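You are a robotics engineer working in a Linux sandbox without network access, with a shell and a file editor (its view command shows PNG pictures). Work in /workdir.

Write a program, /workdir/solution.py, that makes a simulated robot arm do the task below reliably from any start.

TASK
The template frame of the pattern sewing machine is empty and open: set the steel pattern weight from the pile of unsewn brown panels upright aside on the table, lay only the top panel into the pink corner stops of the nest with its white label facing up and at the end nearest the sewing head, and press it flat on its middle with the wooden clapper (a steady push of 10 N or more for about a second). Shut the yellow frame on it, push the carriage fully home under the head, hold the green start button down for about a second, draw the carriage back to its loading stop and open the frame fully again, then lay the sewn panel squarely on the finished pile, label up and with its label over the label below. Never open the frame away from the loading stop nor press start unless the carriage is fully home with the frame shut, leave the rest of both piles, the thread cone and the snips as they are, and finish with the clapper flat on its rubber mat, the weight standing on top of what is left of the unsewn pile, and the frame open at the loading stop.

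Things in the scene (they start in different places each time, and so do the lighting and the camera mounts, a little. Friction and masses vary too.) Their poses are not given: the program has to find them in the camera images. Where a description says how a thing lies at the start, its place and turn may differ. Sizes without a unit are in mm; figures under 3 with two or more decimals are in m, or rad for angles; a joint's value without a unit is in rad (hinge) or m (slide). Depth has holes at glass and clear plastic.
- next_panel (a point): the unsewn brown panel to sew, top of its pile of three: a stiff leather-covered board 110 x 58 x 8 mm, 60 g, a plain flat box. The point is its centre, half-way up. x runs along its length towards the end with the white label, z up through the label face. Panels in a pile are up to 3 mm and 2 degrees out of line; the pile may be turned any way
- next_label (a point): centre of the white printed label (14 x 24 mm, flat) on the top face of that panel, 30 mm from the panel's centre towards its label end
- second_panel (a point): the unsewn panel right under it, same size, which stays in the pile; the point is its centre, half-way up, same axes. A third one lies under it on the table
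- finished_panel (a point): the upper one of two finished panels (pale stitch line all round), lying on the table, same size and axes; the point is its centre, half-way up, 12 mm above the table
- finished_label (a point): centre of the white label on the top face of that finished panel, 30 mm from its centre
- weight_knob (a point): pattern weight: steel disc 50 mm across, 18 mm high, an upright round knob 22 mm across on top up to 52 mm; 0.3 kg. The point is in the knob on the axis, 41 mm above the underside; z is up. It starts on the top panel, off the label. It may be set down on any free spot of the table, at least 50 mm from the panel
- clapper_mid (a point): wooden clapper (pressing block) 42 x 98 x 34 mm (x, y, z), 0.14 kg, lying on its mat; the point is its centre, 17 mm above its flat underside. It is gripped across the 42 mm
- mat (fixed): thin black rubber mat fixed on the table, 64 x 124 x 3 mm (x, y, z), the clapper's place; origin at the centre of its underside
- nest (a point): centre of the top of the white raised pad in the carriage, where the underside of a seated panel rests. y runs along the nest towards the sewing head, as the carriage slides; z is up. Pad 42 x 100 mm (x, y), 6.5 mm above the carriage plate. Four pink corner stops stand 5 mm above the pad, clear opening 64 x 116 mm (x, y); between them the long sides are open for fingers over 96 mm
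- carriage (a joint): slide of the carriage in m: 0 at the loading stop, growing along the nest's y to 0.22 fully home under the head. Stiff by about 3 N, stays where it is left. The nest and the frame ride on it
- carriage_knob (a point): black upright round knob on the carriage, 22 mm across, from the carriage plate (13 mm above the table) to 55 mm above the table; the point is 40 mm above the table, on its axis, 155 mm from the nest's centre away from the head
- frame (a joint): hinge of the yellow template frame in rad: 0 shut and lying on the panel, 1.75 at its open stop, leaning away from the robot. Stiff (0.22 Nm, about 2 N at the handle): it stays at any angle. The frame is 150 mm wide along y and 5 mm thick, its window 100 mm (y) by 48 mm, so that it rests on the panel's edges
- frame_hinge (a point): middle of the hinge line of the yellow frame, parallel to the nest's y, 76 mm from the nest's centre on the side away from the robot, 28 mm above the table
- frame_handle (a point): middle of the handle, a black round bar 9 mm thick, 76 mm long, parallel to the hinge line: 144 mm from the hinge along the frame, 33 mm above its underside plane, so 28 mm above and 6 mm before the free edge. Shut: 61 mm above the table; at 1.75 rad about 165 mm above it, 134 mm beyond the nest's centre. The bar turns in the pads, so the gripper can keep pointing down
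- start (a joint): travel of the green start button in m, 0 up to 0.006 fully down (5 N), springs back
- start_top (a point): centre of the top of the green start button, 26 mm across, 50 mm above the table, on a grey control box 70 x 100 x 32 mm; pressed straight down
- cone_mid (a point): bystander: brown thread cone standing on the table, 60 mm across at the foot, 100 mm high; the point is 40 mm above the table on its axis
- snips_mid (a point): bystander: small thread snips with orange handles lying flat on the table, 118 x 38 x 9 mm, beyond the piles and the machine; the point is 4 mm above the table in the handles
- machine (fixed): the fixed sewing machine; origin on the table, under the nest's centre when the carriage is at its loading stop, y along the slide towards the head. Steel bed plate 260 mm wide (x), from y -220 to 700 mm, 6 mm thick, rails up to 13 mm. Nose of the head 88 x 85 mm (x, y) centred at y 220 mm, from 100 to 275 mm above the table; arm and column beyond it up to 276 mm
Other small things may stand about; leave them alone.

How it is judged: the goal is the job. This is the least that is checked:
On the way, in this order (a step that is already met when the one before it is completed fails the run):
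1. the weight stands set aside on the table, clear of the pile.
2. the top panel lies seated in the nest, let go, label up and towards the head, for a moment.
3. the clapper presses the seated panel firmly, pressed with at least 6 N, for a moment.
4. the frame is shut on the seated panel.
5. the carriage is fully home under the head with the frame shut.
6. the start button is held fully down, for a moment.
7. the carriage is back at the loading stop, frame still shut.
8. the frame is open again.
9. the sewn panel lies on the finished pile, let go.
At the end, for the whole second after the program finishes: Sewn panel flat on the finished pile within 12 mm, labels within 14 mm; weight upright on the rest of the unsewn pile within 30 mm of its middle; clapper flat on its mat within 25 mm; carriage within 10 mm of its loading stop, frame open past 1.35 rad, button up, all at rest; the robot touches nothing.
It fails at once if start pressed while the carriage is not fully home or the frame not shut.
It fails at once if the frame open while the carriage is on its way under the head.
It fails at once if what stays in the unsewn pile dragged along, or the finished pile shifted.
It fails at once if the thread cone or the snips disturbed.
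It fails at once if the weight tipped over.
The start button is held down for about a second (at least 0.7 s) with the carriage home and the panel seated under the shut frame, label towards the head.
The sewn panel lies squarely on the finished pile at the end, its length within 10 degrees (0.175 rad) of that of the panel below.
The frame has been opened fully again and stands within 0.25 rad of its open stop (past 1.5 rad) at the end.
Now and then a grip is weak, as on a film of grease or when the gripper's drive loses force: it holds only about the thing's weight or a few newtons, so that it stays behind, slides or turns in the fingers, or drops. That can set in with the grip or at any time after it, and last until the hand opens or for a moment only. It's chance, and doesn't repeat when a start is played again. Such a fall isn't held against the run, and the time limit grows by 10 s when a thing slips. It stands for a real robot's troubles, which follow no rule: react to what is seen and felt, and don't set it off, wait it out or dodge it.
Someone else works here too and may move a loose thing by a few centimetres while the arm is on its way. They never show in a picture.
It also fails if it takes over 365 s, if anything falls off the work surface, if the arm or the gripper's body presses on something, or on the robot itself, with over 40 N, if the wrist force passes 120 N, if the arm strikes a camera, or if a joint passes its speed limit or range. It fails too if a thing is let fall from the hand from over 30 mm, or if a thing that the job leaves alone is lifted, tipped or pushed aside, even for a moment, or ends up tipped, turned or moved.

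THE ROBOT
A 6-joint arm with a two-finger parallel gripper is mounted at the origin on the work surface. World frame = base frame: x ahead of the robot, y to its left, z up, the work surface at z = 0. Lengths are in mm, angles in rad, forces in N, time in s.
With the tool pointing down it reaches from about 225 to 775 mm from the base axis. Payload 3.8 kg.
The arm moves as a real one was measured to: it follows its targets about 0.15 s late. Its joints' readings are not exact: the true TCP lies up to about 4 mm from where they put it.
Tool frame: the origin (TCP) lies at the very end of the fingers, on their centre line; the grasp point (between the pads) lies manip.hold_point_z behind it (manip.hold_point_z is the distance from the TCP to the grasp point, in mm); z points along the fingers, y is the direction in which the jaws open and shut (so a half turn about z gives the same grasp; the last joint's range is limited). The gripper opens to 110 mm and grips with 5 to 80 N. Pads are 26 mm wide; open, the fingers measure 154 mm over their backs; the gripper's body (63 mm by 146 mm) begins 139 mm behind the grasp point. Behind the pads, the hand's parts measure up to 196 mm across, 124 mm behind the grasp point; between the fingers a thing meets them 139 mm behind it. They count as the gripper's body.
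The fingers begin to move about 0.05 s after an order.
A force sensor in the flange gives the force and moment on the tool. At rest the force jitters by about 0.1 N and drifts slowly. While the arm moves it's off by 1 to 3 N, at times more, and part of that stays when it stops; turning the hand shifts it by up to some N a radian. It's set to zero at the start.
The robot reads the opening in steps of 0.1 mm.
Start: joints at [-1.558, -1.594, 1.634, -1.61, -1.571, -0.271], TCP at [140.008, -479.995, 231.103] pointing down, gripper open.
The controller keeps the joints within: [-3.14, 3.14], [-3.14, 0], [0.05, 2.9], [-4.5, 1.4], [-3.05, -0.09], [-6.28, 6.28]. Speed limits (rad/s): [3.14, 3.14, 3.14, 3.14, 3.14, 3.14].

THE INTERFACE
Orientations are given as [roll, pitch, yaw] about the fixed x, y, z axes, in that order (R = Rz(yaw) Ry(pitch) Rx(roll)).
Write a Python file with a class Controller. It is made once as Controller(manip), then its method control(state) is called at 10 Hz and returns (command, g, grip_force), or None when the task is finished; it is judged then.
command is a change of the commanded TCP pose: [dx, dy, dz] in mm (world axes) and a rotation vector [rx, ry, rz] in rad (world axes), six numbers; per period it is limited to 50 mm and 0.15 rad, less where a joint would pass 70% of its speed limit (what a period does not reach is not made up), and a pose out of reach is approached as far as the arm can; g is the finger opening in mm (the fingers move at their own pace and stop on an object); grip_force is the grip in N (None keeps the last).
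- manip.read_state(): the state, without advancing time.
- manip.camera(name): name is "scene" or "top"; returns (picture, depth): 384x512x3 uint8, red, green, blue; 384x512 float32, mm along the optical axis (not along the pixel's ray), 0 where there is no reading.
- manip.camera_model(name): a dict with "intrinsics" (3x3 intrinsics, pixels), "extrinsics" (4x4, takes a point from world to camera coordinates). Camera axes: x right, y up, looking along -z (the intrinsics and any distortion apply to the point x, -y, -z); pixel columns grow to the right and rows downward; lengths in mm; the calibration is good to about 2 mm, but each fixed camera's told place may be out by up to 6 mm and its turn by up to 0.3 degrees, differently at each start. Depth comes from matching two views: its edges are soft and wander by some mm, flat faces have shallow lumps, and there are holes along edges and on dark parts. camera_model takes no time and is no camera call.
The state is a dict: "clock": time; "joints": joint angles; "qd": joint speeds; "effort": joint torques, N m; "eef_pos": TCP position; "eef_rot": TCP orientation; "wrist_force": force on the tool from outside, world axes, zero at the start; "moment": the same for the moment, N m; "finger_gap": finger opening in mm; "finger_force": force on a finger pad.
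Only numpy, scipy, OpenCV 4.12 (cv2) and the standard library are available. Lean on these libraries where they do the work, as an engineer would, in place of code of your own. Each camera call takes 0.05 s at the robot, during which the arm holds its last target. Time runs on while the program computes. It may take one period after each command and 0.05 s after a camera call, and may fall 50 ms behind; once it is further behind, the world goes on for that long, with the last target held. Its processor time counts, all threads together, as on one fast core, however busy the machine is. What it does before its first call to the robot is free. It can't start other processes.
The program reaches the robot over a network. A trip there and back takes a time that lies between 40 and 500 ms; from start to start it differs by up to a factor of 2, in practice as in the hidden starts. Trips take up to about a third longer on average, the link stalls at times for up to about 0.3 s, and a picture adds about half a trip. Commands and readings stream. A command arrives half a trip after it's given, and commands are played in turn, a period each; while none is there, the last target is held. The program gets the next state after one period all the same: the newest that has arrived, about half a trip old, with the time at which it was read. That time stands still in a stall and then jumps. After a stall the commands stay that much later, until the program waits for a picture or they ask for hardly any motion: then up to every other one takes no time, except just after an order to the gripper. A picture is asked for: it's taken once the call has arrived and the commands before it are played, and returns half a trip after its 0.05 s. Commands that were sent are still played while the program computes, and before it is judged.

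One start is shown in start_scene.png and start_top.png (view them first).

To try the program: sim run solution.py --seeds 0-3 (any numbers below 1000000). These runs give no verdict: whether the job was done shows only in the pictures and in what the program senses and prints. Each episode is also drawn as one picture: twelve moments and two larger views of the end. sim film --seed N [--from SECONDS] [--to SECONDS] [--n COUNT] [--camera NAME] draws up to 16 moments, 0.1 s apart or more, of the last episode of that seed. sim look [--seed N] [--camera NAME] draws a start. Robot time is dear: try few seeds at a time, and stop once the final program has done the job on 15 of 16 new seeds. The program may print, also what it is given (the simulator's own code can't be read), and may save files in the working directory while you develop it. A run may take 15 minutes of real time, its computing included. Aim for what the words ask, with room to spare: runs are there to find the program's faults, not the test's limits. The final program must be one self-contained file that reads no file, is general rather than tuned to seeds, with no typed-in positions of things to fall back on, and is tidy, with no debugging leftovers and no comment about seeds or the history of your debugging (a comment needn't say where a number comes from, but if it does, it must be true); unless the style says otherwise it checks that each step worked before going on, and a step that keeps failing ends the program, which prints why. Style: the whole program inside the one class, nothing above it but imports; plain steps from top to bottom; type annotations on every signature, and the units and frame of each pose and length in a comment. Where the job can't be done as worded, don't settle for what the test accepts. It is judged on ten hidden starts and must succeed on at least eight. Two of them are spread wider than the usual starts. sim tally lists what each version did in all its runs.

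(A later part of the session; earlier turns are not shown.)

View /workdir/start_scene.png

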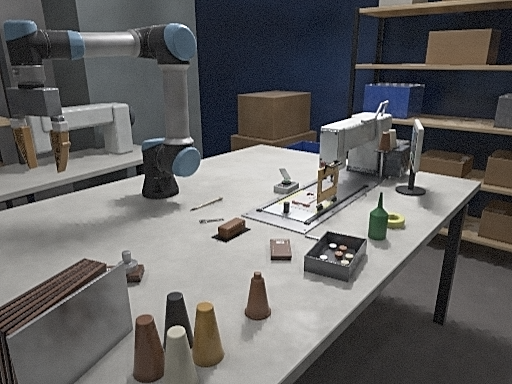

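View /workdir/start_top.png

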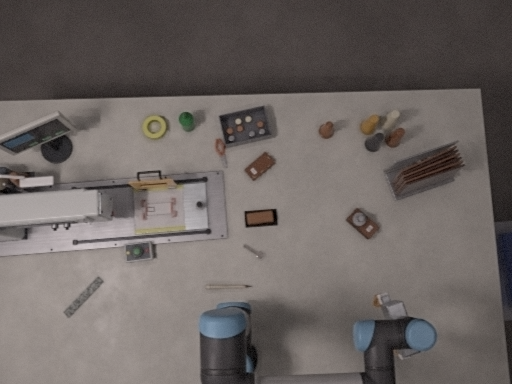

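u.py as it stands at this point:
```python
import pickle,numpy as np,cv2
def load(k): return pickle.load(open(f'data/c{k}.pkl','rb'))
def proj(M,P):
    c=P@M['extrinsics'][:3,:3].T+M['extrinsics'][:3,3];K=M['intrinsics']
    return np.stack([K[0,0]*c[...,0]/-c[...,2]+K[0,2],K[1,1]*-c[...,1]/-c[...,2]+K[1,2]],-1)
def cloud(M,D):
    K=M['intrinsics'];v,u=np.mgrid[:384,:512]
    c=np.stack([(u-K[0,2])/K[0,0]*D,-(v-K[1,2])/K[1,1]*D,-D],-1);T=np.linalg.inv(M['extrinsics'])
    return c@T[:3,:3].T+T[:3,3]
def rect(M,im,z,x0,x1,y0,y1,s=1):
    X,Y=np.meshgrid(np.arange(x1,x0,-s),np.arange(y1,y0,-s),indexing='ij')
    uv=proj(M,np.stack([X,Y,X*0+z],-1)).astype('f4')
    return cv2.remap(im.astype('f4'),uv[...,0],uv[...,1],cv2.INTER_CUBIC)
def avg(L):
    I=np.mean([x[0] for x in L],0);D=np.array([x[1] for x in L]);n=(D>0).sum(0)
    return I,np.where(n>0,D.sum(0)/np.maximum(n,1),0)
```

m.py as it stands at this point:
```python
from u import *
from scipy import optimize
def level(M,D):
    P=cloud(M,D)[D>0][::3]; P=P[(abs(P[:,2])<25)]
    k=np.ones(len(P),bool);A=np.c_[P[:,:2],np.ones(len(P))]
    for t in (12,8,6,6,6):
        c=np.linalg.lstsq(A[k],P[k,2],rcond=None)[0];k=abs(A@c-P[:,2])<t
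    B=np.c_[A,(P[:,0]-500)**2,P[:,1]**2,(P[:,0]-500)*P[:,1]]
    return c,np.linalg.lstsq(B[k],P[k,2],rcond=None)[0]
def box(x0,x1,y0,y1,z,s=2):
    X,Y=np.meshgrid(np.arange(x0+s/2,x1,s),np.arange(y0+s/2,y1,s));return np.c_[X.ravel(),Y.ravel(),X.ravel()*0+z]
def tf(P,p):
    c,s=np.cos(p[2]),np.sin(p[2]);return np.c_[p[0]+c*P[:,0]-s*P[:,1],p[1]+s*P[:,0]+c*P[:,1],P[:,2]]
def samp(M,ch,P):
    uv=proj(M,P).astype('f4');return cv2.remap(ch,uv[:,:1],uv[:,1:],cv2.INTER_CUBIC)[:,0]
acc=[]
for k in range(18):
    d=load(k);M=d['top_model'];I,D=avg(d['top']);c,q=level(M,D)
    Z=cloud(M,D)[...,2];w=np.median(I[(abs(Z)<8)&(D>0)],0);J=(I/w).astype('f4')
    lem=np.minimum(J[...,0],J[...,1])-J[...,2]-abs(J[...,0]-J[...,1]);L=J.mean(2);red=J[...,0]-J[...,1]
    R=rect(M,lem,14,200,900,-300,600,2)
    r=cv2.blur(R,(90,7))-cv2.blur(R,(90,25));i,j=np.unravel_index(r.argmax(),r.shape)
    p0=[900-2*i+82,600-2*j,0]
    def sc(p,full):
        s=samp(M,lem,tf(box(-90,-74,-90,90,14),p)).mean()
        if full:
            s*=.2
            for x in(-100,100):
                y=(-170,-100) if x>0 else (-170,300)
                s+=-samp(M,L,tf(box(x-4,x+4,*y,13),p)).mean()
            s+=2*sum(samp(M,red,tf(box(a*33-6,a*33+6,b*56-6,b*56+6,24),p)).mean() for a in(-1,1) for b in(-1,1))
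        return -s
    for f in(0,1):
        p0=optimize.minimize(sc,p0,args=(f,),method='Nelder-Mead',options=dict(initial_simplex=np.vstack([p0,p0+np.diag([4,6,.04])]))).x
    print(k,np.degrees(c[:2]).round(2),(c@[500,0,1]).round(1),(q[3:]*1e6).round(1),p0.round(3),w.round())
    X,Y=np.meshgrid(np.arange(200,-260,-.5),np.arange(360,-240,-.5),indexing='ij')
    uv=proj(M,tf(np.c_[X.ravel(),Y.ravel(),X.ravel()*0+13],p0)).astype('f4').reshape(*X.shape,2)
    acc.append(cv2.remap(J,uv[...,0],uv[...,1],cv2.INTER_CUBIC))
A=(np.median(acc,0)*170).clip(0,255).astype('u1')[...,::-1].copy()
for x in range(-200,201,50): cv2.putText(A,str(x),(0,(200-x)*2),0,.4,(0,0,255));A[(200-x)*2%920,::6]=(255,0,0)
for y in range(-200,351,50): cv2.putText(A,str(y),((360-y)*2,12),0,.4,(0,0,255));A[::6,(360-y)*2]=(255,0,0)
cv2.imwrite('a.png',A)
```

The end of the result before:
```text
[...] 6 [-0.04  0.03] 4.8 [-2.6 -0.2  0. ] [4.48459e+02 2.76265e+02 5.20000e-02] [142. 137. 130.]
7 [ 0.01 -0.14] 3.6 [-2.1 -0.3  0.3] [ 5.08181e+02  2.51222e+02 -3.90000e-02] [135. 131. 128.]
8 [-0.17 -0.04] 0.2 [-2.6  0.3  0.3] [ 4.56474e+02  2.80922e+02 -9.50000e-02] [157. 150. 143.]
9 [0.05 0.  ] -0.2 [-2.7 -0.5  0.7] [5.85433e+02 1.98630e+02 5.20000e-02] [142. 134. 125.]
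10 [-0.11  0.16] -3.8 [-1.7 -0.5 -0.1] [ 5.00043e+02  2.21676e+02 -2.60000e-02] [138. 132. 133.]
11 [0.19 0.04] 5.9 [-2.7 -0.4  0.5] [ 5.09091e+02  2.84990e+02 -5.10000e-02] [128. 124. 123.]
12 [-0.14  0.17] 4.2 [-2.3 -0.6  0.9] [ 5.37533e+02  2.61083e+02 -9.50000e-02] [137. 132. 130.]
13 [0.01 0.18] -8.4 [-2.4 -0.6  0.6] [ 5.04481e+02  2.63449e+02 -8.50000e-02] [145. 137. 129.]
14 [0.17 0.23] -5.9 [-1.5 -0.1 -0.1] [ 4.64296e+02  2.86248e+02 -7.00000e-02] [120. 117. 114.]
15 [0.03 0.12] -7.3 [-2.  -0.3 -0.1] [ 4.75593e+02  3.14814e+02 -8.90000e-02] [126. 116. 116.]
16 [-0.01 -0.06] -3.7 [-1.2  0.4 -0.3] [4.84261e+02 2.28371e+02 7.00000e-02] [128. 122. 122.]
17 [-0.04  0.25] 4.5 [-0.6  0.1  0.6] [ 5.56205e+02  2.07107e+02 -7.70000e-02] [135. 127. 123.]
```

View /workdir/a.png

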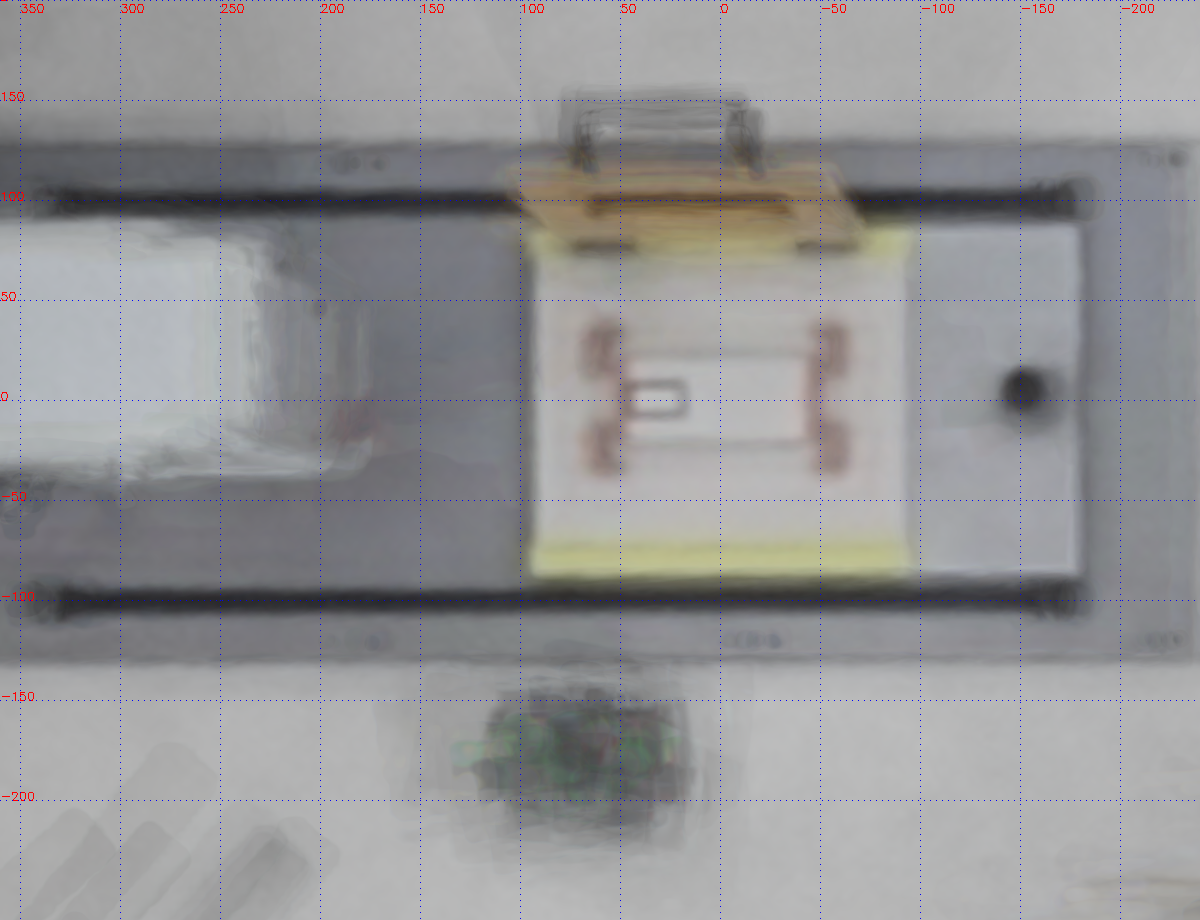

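```bash
cd /workdir; cat > p_head.py <<'E'
from typing import Any, Callable, Generator, Optional

import cv2
import numpy as np
from scipy import ndimage, optimize
from scipy.spatial.transform import Rotation


class Controller:
E
cat > p_vis.py <<'E'
    # ------------------------------------------------------------------ seeing

    def look(self, count: int = 2) -> None:
        """Average some top pictures into the channels that the patterns are matched in."""
        shots = [self.manip.camera("top") for _ in range(count)]
        picture = np.mean([shot[0] for shot in shots], axis=0)
        depths = np.array([shot[1] for shot in shots])
        readings = (depths > 0).sum(axis=0)
        depth = depths.sum(axis=0) / np.maximum(readings, 1)
        nearest = ndimage.distance_transform_edt(readings == 0, return_distances=False, return_indices=True)
        depth = depth[tuple(nearest)]
        rows, columns = np.indices(depth.shape)
        pixels = np.dstack([columns, rows, np.ones_like(rows)])
        rays = pixels @ np.linalg.inv(self.lens).T * [1, -1, -1] * depth[..., None]  # mm, camera frame
        if self.ground is None:
            self.level_camera(rays.reshape(-1, 3))
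        cloud = rays @ self.camera_turn.T + self.camera_place  # mm, world
        height = cloud[..., 2]
        table = np.median(picture[np.abs(height) < 8], axis=0)
        red, green, blue = np.moveaxis(picture / table, 2, 0)
        channels = {
            "light": np.minimum((red + green + blue) / 3, 1.3),
            "brown": np.clip(red - green, 0, 0.3),
            "yellow": np.clip(green - blue, 0, 0.4),
            "green": np.clip(green - np.maximum(red, blue), 0, 0.3),
            "height": height,
        }
        self.channels = {name: image.astype(np.float32) for name, image in channels.items()}
        if self.ground is None:
            self.ground = cloud
        in_view = ~ndimage.binary_dilation(height > 120, iterations=4)  # the arm hides the rest
        self.ground[in_view] = cloud[in_view]

    def level_camera(self, rays: np.ndarray) -> None:
        """Correct the camera's tilt and height so that the table lies at z = 0. rays: mm, camera frame."""
        points = rays[::5] @ self.camera_turn.T + self.camera_place  # mm, world
        terms = np.c_[points[:, :2], np.ones(len(points))]
        plane = np.zeros(3)
        for band in (25, 12, 8, 6, 6):  # mm
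            on_table = np.abs(terms @ plane - points[:, 2]) < band
            plane = np.linalg.lstsq(terms[on_table], points[on_table, 2], rcond=None)[0]
        self.camera_turn = Rotation.from_rotvec([-plane[1], plane[0], 0]).as_matrix() @ self.camera_turn
        self.camera_place[2] -= plane @ [*self.camera_place[:2], 1]

    def sample(self, channel: str, points: np.ndarray) -> np.ndarray:
        """The channel's values where the camera sees these points (mm, world)."""
        seen = (points - self.camera_place) @ self.camera_turn * [1, -1, -1] @ self.lens.T
        pixels = np.atleast_2d(seen[..., 0] / seen[..., 2]), np.atleast_2d(seen[..., 1] / seen[..., 2])
        values = cv2.remap(self.channels[channel], *np.float32(pixels), cv2.INTER_CUBIC,
                           borderMode=cv2.BORDER_REPLICATE)
        return values.reshape(points.shape[:-1])

    @staticmethod
    def to_world(pose: np.ndarray, points: Any) -> np.ndarray:
        """Points (mm) in the frame of a pose, as points in the world."""
        cos, sin = np.cos(pose[2]), np.sin(pose[2])
        return np.asarray(points, float) @ [[cos, sin, 0], [-sin, cos, 0], [0, 0, 1]] + [pose[0], pose[1], 0]

    @staticmethod
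    def to_local(pose: np.ndarray, points: np.ndarray) -> np.ndarray:
        """The x and y of world points (mm) in the frame of a pose."""
        cos, sin = np.cos(pose[2]), np.sin(pose[2])
        return (points[..., :2] - pose[:2]) @ [[cos, -sin], [sin, cos]]

    @staticmethod
    def patch(size_x: float, size_y: float, z: float, x: float = 0, y: float = 0, rim: float = np.inf) -> np.ndarray:
        """Points 2 mm apart on a level rectangle centred at x, y, or on its rim only (mm, the thing's frame)."""
        u, v = np.meshgrid(np.arange(1, size_x, 2) - size_x / 2, np.arange(1, size_y, 2) - size_y / 2)
        keep = (np.abs(u) > size_x / 2 - rim) | (np.abs(v) > size_y / 2 - rim)
        return np.c_[u[keep] + x, v[keep] + y, np.full(keep.sum(), z)]

    def ring(self, inner: float, outer: float, z: float, y: float = 0) -> np.ndarray:
        """Points on a level ring between two radii, centred at 0, y (mm, the thing's frame)."""
        points = self.patch(2 * outer, 2 * outer, z)
        radius = np.hypot(points[:, 0], points[:, 1])
        return points[(radius >= inner) & (radius <= outer)] + [0, y, 0]

    # A pattern is a list of contrasts: (channel, points on a part, points around it, usual difference).

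    def panel_pattern(self, top: float) -> list:
        """A panel, x towards its label; top: height of its upper face, mm."""
        return [("brown", self.patch(110, 58, top - 4, rim=6), self.patch(122, 70, top - 4, rim=6), 0.14),
                ("light", self.patch(14, 24, top, x=30), self.patch(26, 36, top, x=30, rim=6), 0.4)]

    def clapper_pattern(self) -> list:
        """The clapper, x along its length."""
        return [("brown", self.patch(98, 42, 32, rim=6), self.patch(110, 54, 32, rim=6), 0.18),
                ("height", self.patch(92, 36, 36), self.patch(118, 62, 36, rim=6), 28)]

    def mat_pattern(self) -> list:
        """The mat, x along its length."""
        return [("light", self.patch(124, 64, 3, rim=4), self.patch(132, 72, 3, rim=4), -0.45),
                ("light", self.patch(124, 64, 3, rim=6), self.patch(80, 26, 36), -0.4)]

    def weight_pattern(self, base: float) -> list:
        """The weight; base: height of its underside, mm."""
        return [("height", self.ring(0, 10, base + 52), self.ring(16, 24, base + 18), 25),
                ("height", self.ring(0, 24, base + 24), self.ring(28, 36, base + 18), 25)]

    def button_pattern(self) -> list:
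        """The start button."""
        return [("green", self.ring(0, 13, 50), self.ring(14, 22, 50), 0.16),
                ("height", self.ring(0, 13, 50), self.ring(64, 70, 50), 40)]

    def machine_pattern(self) -> list:
        """The carriage (origin at the nest) and the rails it runs on, which give its direction."""
        def rails(shift: float) -> np.ndarray:
            return np.vstack([self.patch(10, 460, 12, shift - 100, 75), self.patch(10, 60, 12, 100 - shift, -125)])

        def corners(size: float, rim: float) -> np.ndarray:
            return np.vstack([self.patch(size + 10, size, 24, x, y, rim) for x in (-26, 26) for y in (-56, 56)])

        return [("light", rails(0), np.vstack([rails(-10), rails(10)]), -0.35),
                ("yellow", self.patch(16, 186, 14, -80), self.patch(32, 202, 14, -80, rim=6), 0.25),
                ("brown", corners(16, np.inf), corners(32, 6), 0.07),
                ("light", self.ring(0, 11, 50, self.KNOB_Y), self.ring(14, 22, 50, self.KNOB_Y), -0.45)]

    def contrasts(self, pattern: list, place: Callable[[np.ndarray], np.ndarray]) -> np.ndarray:
        """How well each contrast shows (1 as usual) when `place` takes the pattern's points to the world."""
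        return np.array([(self.sample(channel, place(part)).mean() - self.sample(channel, place(around)).mean()) / usual
                         for channel, part, around, usual in pattern])

    def find(self, pattern: list, centre: np.ndarray, radius: float, turns: np.ndarray,
             avoid: tuple = ()) -> tuple[np.ndarray, float]:
        """Best pose of a pattern within radius (mm) of centre (mm, world), and its weakest contrast.

        turns: headings to try, rad. avoid: poses of other things that it must not be taken for.
        """
        cell = 3.0  # mm
        half = int(max(np.hypot(*term[2][:, :2].T).max() for term in pattern) / cell) + 2
        steps = np.arange(-int(radius / cell) - half, int(radius / cell) + half + 1) * cell
        grid = np.dstack(np.meshgrid(centre[0] + steps, centre[1] + steps, indexing="ij"))  # mm, world
        views = [self.sample(channel, np.dstack([grid, np.full(grid.shape[:2], part[0, 2])])) / usual
                 for channel, part, _, usual in pattern]
        spots = grid[half:-half, half:-half]
        allowed = np.linalg.norm(spots - centre[:2], axis=2) <= radius
        for other in avoid:
            allowed &= np.linalg.norm(spots - other[:2], axis=2) > 40
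        edges = (np.arange(-half, half + 2) - 0.5) * cell
        best, pose = -np.inf, np.zeros(3)
        for turn in turns:
            responses = []
            for view, (_, part, around, _) in zip(views, pattern):
                masks = [np.histogram2d(*self.to_world([0, 0, turn], points)[:, :2].T, edges)[0] / len(points)
                         for points in (part, around)]
                responses.append(cv2.matchTemplate(view, np.float32(masks[0] - masks[1]), cv2.TM_CCORR))
            score = np.where(allowed, np.min(responses, axis=0) + np.minimum(responses, 1).mean(axis=0), -np.inf)
            if score.max() > best:
                best, pose = score.max(), np.r_[spots[np.unravel_index(score.argmax(), score.shape)], turn]

        def shown(trial: np.ndarray) -> np.ndarray:
            return self.contrasts(pattern, lambda points: self.to_world(trial, points))

        simplex = np.vstack([pose, pose + np.diag([2, 2, 0.04])])
        pose = optimize.minimize(lambda trial: -shown(trial).sum(), pose, method="Nelder-Mead",
                                 options={"initial_simplex": simplex, "maxfev": 90}).x
        return pose, float(shown(pose).min())

    def on_frame(self, angle: float, points: Any) -> np.ndarray:
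        """World points (mm) of [along the frame from its hinge, machine y, above its underside] at a hinge angle (rad)."""
        along, y, above = np.moveaxis(np.asarray(points, float), -1, 0)
        cos, sin = np.cos(angle), np.sin(angle)
        return self.to_world(self.machine, np.stack([76 - along * cos + above * sin, y,
                                                     28 + along * sin + above * cos], axis=-1))

    def frame_angle(self) -> float:
        """The hinge angle (rad) at which the yellow plate and the black handle best match the picture."""
        bar = self.patch(2, 64, 33, 144)
        plate = np.vstack([self.patch(44, 140, 2, 126), self.patch(36, 140, 2, 30)])[::3]
        beside = self.to_world([0, 0, self.machine[2]], [9, 0, 0])  # mm, world
        angles = np.arange(0, 1.8, 0.01)
        scores = []
        for angle in angles:
            handle, face = self.on_frame(angle, bar), self.on_frame(angle, plate)
            dark = np.mean([self.sample("light", handle + side) for side in (beside, -beside)])
            dark -= self.sample("light", handle).mean()
            orange = np.minimum(self.sample("yellow", face) / 0.25, self.sample("brown", face) / 0.12)
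            scores.append(dark / 0.4 + 2 * np.minimum(orange, 1).mean())
        return float(angles[np.argmax(scores)])
E
cat > t_vis.py <<'E'
import sys,time
from u import load,proj
exec(open('p_head.py').read()+'    KNOB_Y=-155\n'+open('p_vis.py').read())
class M:
    def __init__(s,d): s.d=d;s.i=0
    def camera(s,n): s.i+=1;return s.d[n][s.i%4]
out=[]
np.set_printoptions(precision=2,suppress=True,linewidth=200)
for k in range(18):
    d=load(k);c=Controller();c.manip=M(d);m=d['top_model'];T=np.linalg.inv(m['extrinsics'])
    c.lens=m['intrinsics'];c.camera_turn=T[:3,:3];c.camera_place=T[:3,3];c.ground=None
    t=time.process_time();c.look(3);t1=time.process_time()
    O=np.array([0.,0]);allr=np.arange(0,2*np.pi,.13);half=np.arange(0,np.pi,.13);one=np.zeros(1)
    pats=[c.machine_pattern(),c.button_pattern(),c.panel_pattern(20),c.panel_pattern(20),c.mat_pattern(),c.clapper_pattern()]
    ma=c.find(pats[0],O,800,np.arange(-.4,.41,.025));c.machine=ma[0];t2=time.process_time()
    b=c.find(pats[1],ma[0],350,one)
    p1=c.find(pats[2],O,800,allr);p2=c.find(pats[2],O,800,allr,(p1[0],));p3=c.find(pats[2],O,800,allr,(p1[0],p2[0]))
    mat=c.find(pats[4],O,800,half);cl=c.find(pats[5],mat[0],60,half)
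    w=[c.find(c.weight_pattern(24),p[0],45,one) for p in(p1,p2)]
    t3=time.process_time();fa=c.frame_angle();t4=time.process_time()
    print(k,np.array([t1-t,t2-t1,t3-t2,t4-t3]),'fa',round(fa,2),[c.contrasts(p,lambda q:c.to_world(r[0],q)) for p,r in zip(pats,(ma,b,p1,p2,mat,cl))],round(p3[1],2),np.array([x[1] for x in w]), c.to_local(mat[0],cl[0]),c.to_local((p1,p2)[w[1][1]>w[0][1]][0],max(w,key=lambda x:x[1])[0]))
    S=3;im=cv2.resize(d['top'][0][0][...,::-1],None,fx=S,fy=S,interpolation=cv2.INTER_CUBIC)
    def dr(P):
        s=(P-c.camera_place)@c.camera_turn*[1,-1,-1]@c.lens.T;uv=(s[:,:2]/s[:,2:]+.5)*S-.5
        for u,v in uv.round().astype(int): im[v,u]=(0,255,0)
    for P,r in((c.patch(110,58,20,rim=2),p1),(c.patch(110,58,20,rim=2),p2),(c.patch(14,24,20,30,rim=2),p1),(c.patch(14,24,20,30,rim=2),p2),(c.patch(124,64,3,rim=2),mat),(c.patch(98,42,37,rim=2),cl),(c.ring(12,14,50),b),(c.patch(64,116,24,rim=2),ma),(c.ring(10,12,55,-155),ma),(c.ring(24,26,42),max(w,key=lambda x:x[1]))): dr(c.to_world(r[0],P))
    dr(c.on_frame(fa,c.patch(2,76,33,144)))
    out.append(im[140*S:290*S,90*S:400*S])
cv2.imwrite('a.png',np.vstack([np.hstack(out[i:i+2]) for i in range(0,8,2)]))
cv2.imwrite('b.png',np.vstack([np.hstack(out[i:i+2]) for i in range(8,18,2)]))
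E
OMP_NUM_THREADS=1 OPENBLAS_NUM_THREADS=1 python3 t_vis.py | sed 's/array//g'
```

View /workdir/a.png

```text
0 [0.06 1.32 1.41 0.03] fa 1.65 [([1.26, 0.68, 0.7 , 1.03], dtype=float32), ([0.69, 1.25], dtype=float32), ([0.4 , 1.03], dtype=float32), ([0.29, 0.98], dtype=float32), ([0.96, 0.65], dtype=float32), ([0.33, 1.14], dtype=float32)] 0.31 [0.2 1.1] [ 8.44 -2.59] [-18.57   6.41]
1 [0.05 1.5  1.42 0.03] fa 1.63 [([0.86, 0.65, 0.6 , 0.75], dtype=float32), ([0.72, 1.13], dtype=float32), ([0.38, 0.74], dtype=float32), ([0.25, 0.81], dtype=float32), ([0.94, 0.67], dtype=float32), ([0.19, 1.09], dtype=float32)] 0.13 [0.2 1.1] [-0.63 -1.43] [-20.17  -1.63]
2 [0.05 1.37 1.43 0.03] fa 1.57 [([0.97, 0.68, 0.57, 0.94], dtype=float32), ([0.51, 1.13], dtype=float32), ([0.4 , 1.21], dtype=float32), ([0.31, 1.21], dtype=float32), ([0.96, 0.6 ], dtype=float32), ([0.29, 1.15], dtype=float32)] 0.16 [0.2  1.02] [ 3.83 -3.38] [-20.38   4.13]
3 [0.04 1.42 1.51 0.03] fa 1.63 [([1.01, 0.55, 0.59, 0.95], dtype=float32), ([0.65, 1.2 ], dtype=float32), ([0.39, 1.01], dtype=float32), ([0.29, 0.96], dtype=float32), ([0.98, 0.58], dtype=float32), ([0.29, 1.14], dtype=float32)] 0.15 [0.28 1.  ] [4.82 1.62] [-14.45   1.79]
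4 [0.04 1.38 1.41 0.03] fa 1.43 [([0.96, 0.66, 0.64, 0.79], dtype=float32), ([0.74, 1.12], dtype=float32), ([0.3, 0.8], dtype=float32), ([0.23, 0.83], dtype=float32), ([0.95, 0.58], dtype=float32), ([0.28, 1.15], dtype=float32)] 0.14 [0.06 1.  ] [-1.62  1.9 ] [-22.6    2.53]
5 [0.04 1.34 1.41 0.03] fa 1.46 [([1.05, 0.59, 0.56, 0.72], dtype=float32), ([0.73, 1.16], dtype=float32), ([0.29, 0.78], dtype=float32), ([0.21, 0.62], dtype=float32), ([0.71, 0.29], dtype=float32), ([0.2 , 1.13], dtype=float32)] 0.1 [0.17 1.05] [6.21 2.  ] [-20.78  -5.12]
6 [0.04 1.36 1.43 0.03] fa 1.55 [([0.95, 0.58, 0.62, 0.88], dtype=float32), ([0.5 , 1.18], dtype=float32), ([0.39, 1.01], dtype=float32), ([0.27, 0.99], dtype=float32), ([0.87, 0.45], dtype=float32), ([0.23, 1.13], dtype=float32)] 0.16 [0.25 1.1 ] [ 3.54 -1.24] [-26.08  -3.01]
7 [0.04 1.34 1.4  0.03] fa 1.63 [([0.92, 0.63, 0.61, 0.8 ], dtype=float32), ([0.62, 1.1 ], dtype=float32), ([0.37, 0.97], dtype=float32), ([0.27, 0.93], dtype=float32), ([0.86, 0.86], dtype=float32), ([0.39, 1.1 ], dtype=float32)] 0.3 [0.22 1.02] [ 4.58 -1.53] [-25.55   5.49]
8 [0.04 1.34 1.42 0.03] fa 1.56 [([0.88, 0.46, 0.4 , 0.7 ], dtype=float32), ([0.57, 1.1 ], dtype=float32), ([0.37, 0.78], dtype=float32), ([0.22, 0.78], dtype=float32), ([0.84, 0.54], dtype=float32), ([0.23, 1.09], dtype=float32)] 0.23 [0.26 1.1 ] [4.23 3.86] [-16.02  -2.69]
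9 [0.04 1.44 1.41 0.03] fa 1.52 [([1.41, 0.67, 0.63, 0.9 ], dtype=float32), ([0.64, 1.12], dtype=float32), ([0.4 , 1.02], dtype=float32), ([0.28, 0.99], dtype=float32), ([0.88, 0.52], dtype=float32), ([0.3 , 1.13], dtype=float32)] 0.14 [0.16 1.  ] [-6.27 -2.68] [-14.17   2.22]
10 [0.04 1.5  1.41 0.03] fa 1.63 [([1.12, 0.62, 0.55, 0.8 ], dtype=float32), ([0.58, 1.2 ], dtype=float32), ([0.32, 0.84], dtype=float32), ([0.26, 0.87], dtype=float32), ([0.3, 0.6], dtype=float32), ([0.  , 0.16], dtype=float32)] 0.12 [0.21 1.19] [-58.32 -14.8 ] [-10.62   0.53]
11 [0.04 1.35 1.41 0.03] fa 1.69 [([1.24, 0.54, 0.4 , 1.21], dtype=float32), ([0.42, 1.23], dtype=float32), ([0.3 , 0.85], dtype=float32), ([0.23, 0.79], dtype=float32), ([0.83, 0.44], dtype=float32), ([0.25, 1.09], dtype=float32)] 0.12 [0.22 1.06] [-5.19 -0.47] [-14.89  -1.77]
12 [0.05 1.38 1.4  0.03] fa 1.64 [([0.82, 0.54, 0.46, 1.02], dtype=float32), ([0.49, 1.12], dtype=float32), ([0.3 , 0.83], dtype=float32), ([0.21, 0.83], dtype=float32), ([0.75, 0.52], dtype=float32), ([0.25, 1.09], dtype=float32)] 0.12 [0.18 1.11] [-8.18  0.1 ] [-15.57  -4.48]
13 [0.04 1.35 1.43 0.03] fa 1.49 [([0.88, 0.63, 0.63, 0.72], dtype=float32), ([0.73, 1.03], dtype=float32), ([0.31, 0.83], dtype=float32), ([0.21, 0.9 ], dtype=float32), ([0.86, 0.58], dtype=float32), ([0.21, 1.07], dtype=float32)] 0.11 [0.23 1.1 ] [-5.85  6.09] [-28.62  -5.01]
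14 [0.04 1.36 1.42 0.03] fa 1.68 [([1.18, 0.64, 0.6 , 1.12], dtype=float32), ([0.7 , 1.15], dtype=float32), ([0.39, 1.07], dtype=float32), ([0.29, 1.12], dtype=float32), ([1.  , 0.75], dtype=float32), ([0.39, 1.12], dtype=float32)] 0.16 [0.15 1.11] [-6.83 -2.07] [-10.53  -1.32]
15 [0.05 1.36 1.43 0.03] fa 1.49 [([0.72, 0.57, 0.52, 0.78], dtype=float32), ([0.52, 1.06], dtype=float32), ([0.24, 0.92], dtype=float32), ([0.14, 0.92], dtype=float32), ([0.88, 0.77], dtype=float32), ([0.25, 1.1 ], dtype=float32)] 0.27 [1.03 0.29] [ 6.15 -3.68] [-23.45   2.63]
16 [0.04 1.32 1.45 0.03] fa 1.66 [([0.86, 0.64, 0.59, 0.94], dtype=float32), ([0.74, 1.16], dtype=float32), ([0.41, 0.98], dtype=float32), ([0.28, 0.97], dtype=float32), ([0.97, 0.7 ], dtype=float32), ([0.24, 1.1 ], dtype=float32)] 0.16 [0.24 1.12] [6.75 2.3 ] [-29.48  -3.36]
17 [0.04 1.33 1.4  0.03] fa 1.5 [([0.93, 0.58, 0.55, 0.74], dtype=float32), ([0.57, 1.22], dtype=float32), ([0.26, 1.02], dtype=float32), ([0.33, 0.72], dtype=float32), ([0.84, 0.54], dtype=float32), ([0.28, 1.1 ], dtype=float32)] 0.13 [1.11 0.17] [-3.19  0.75] [-25.06  -3.5 ]
```

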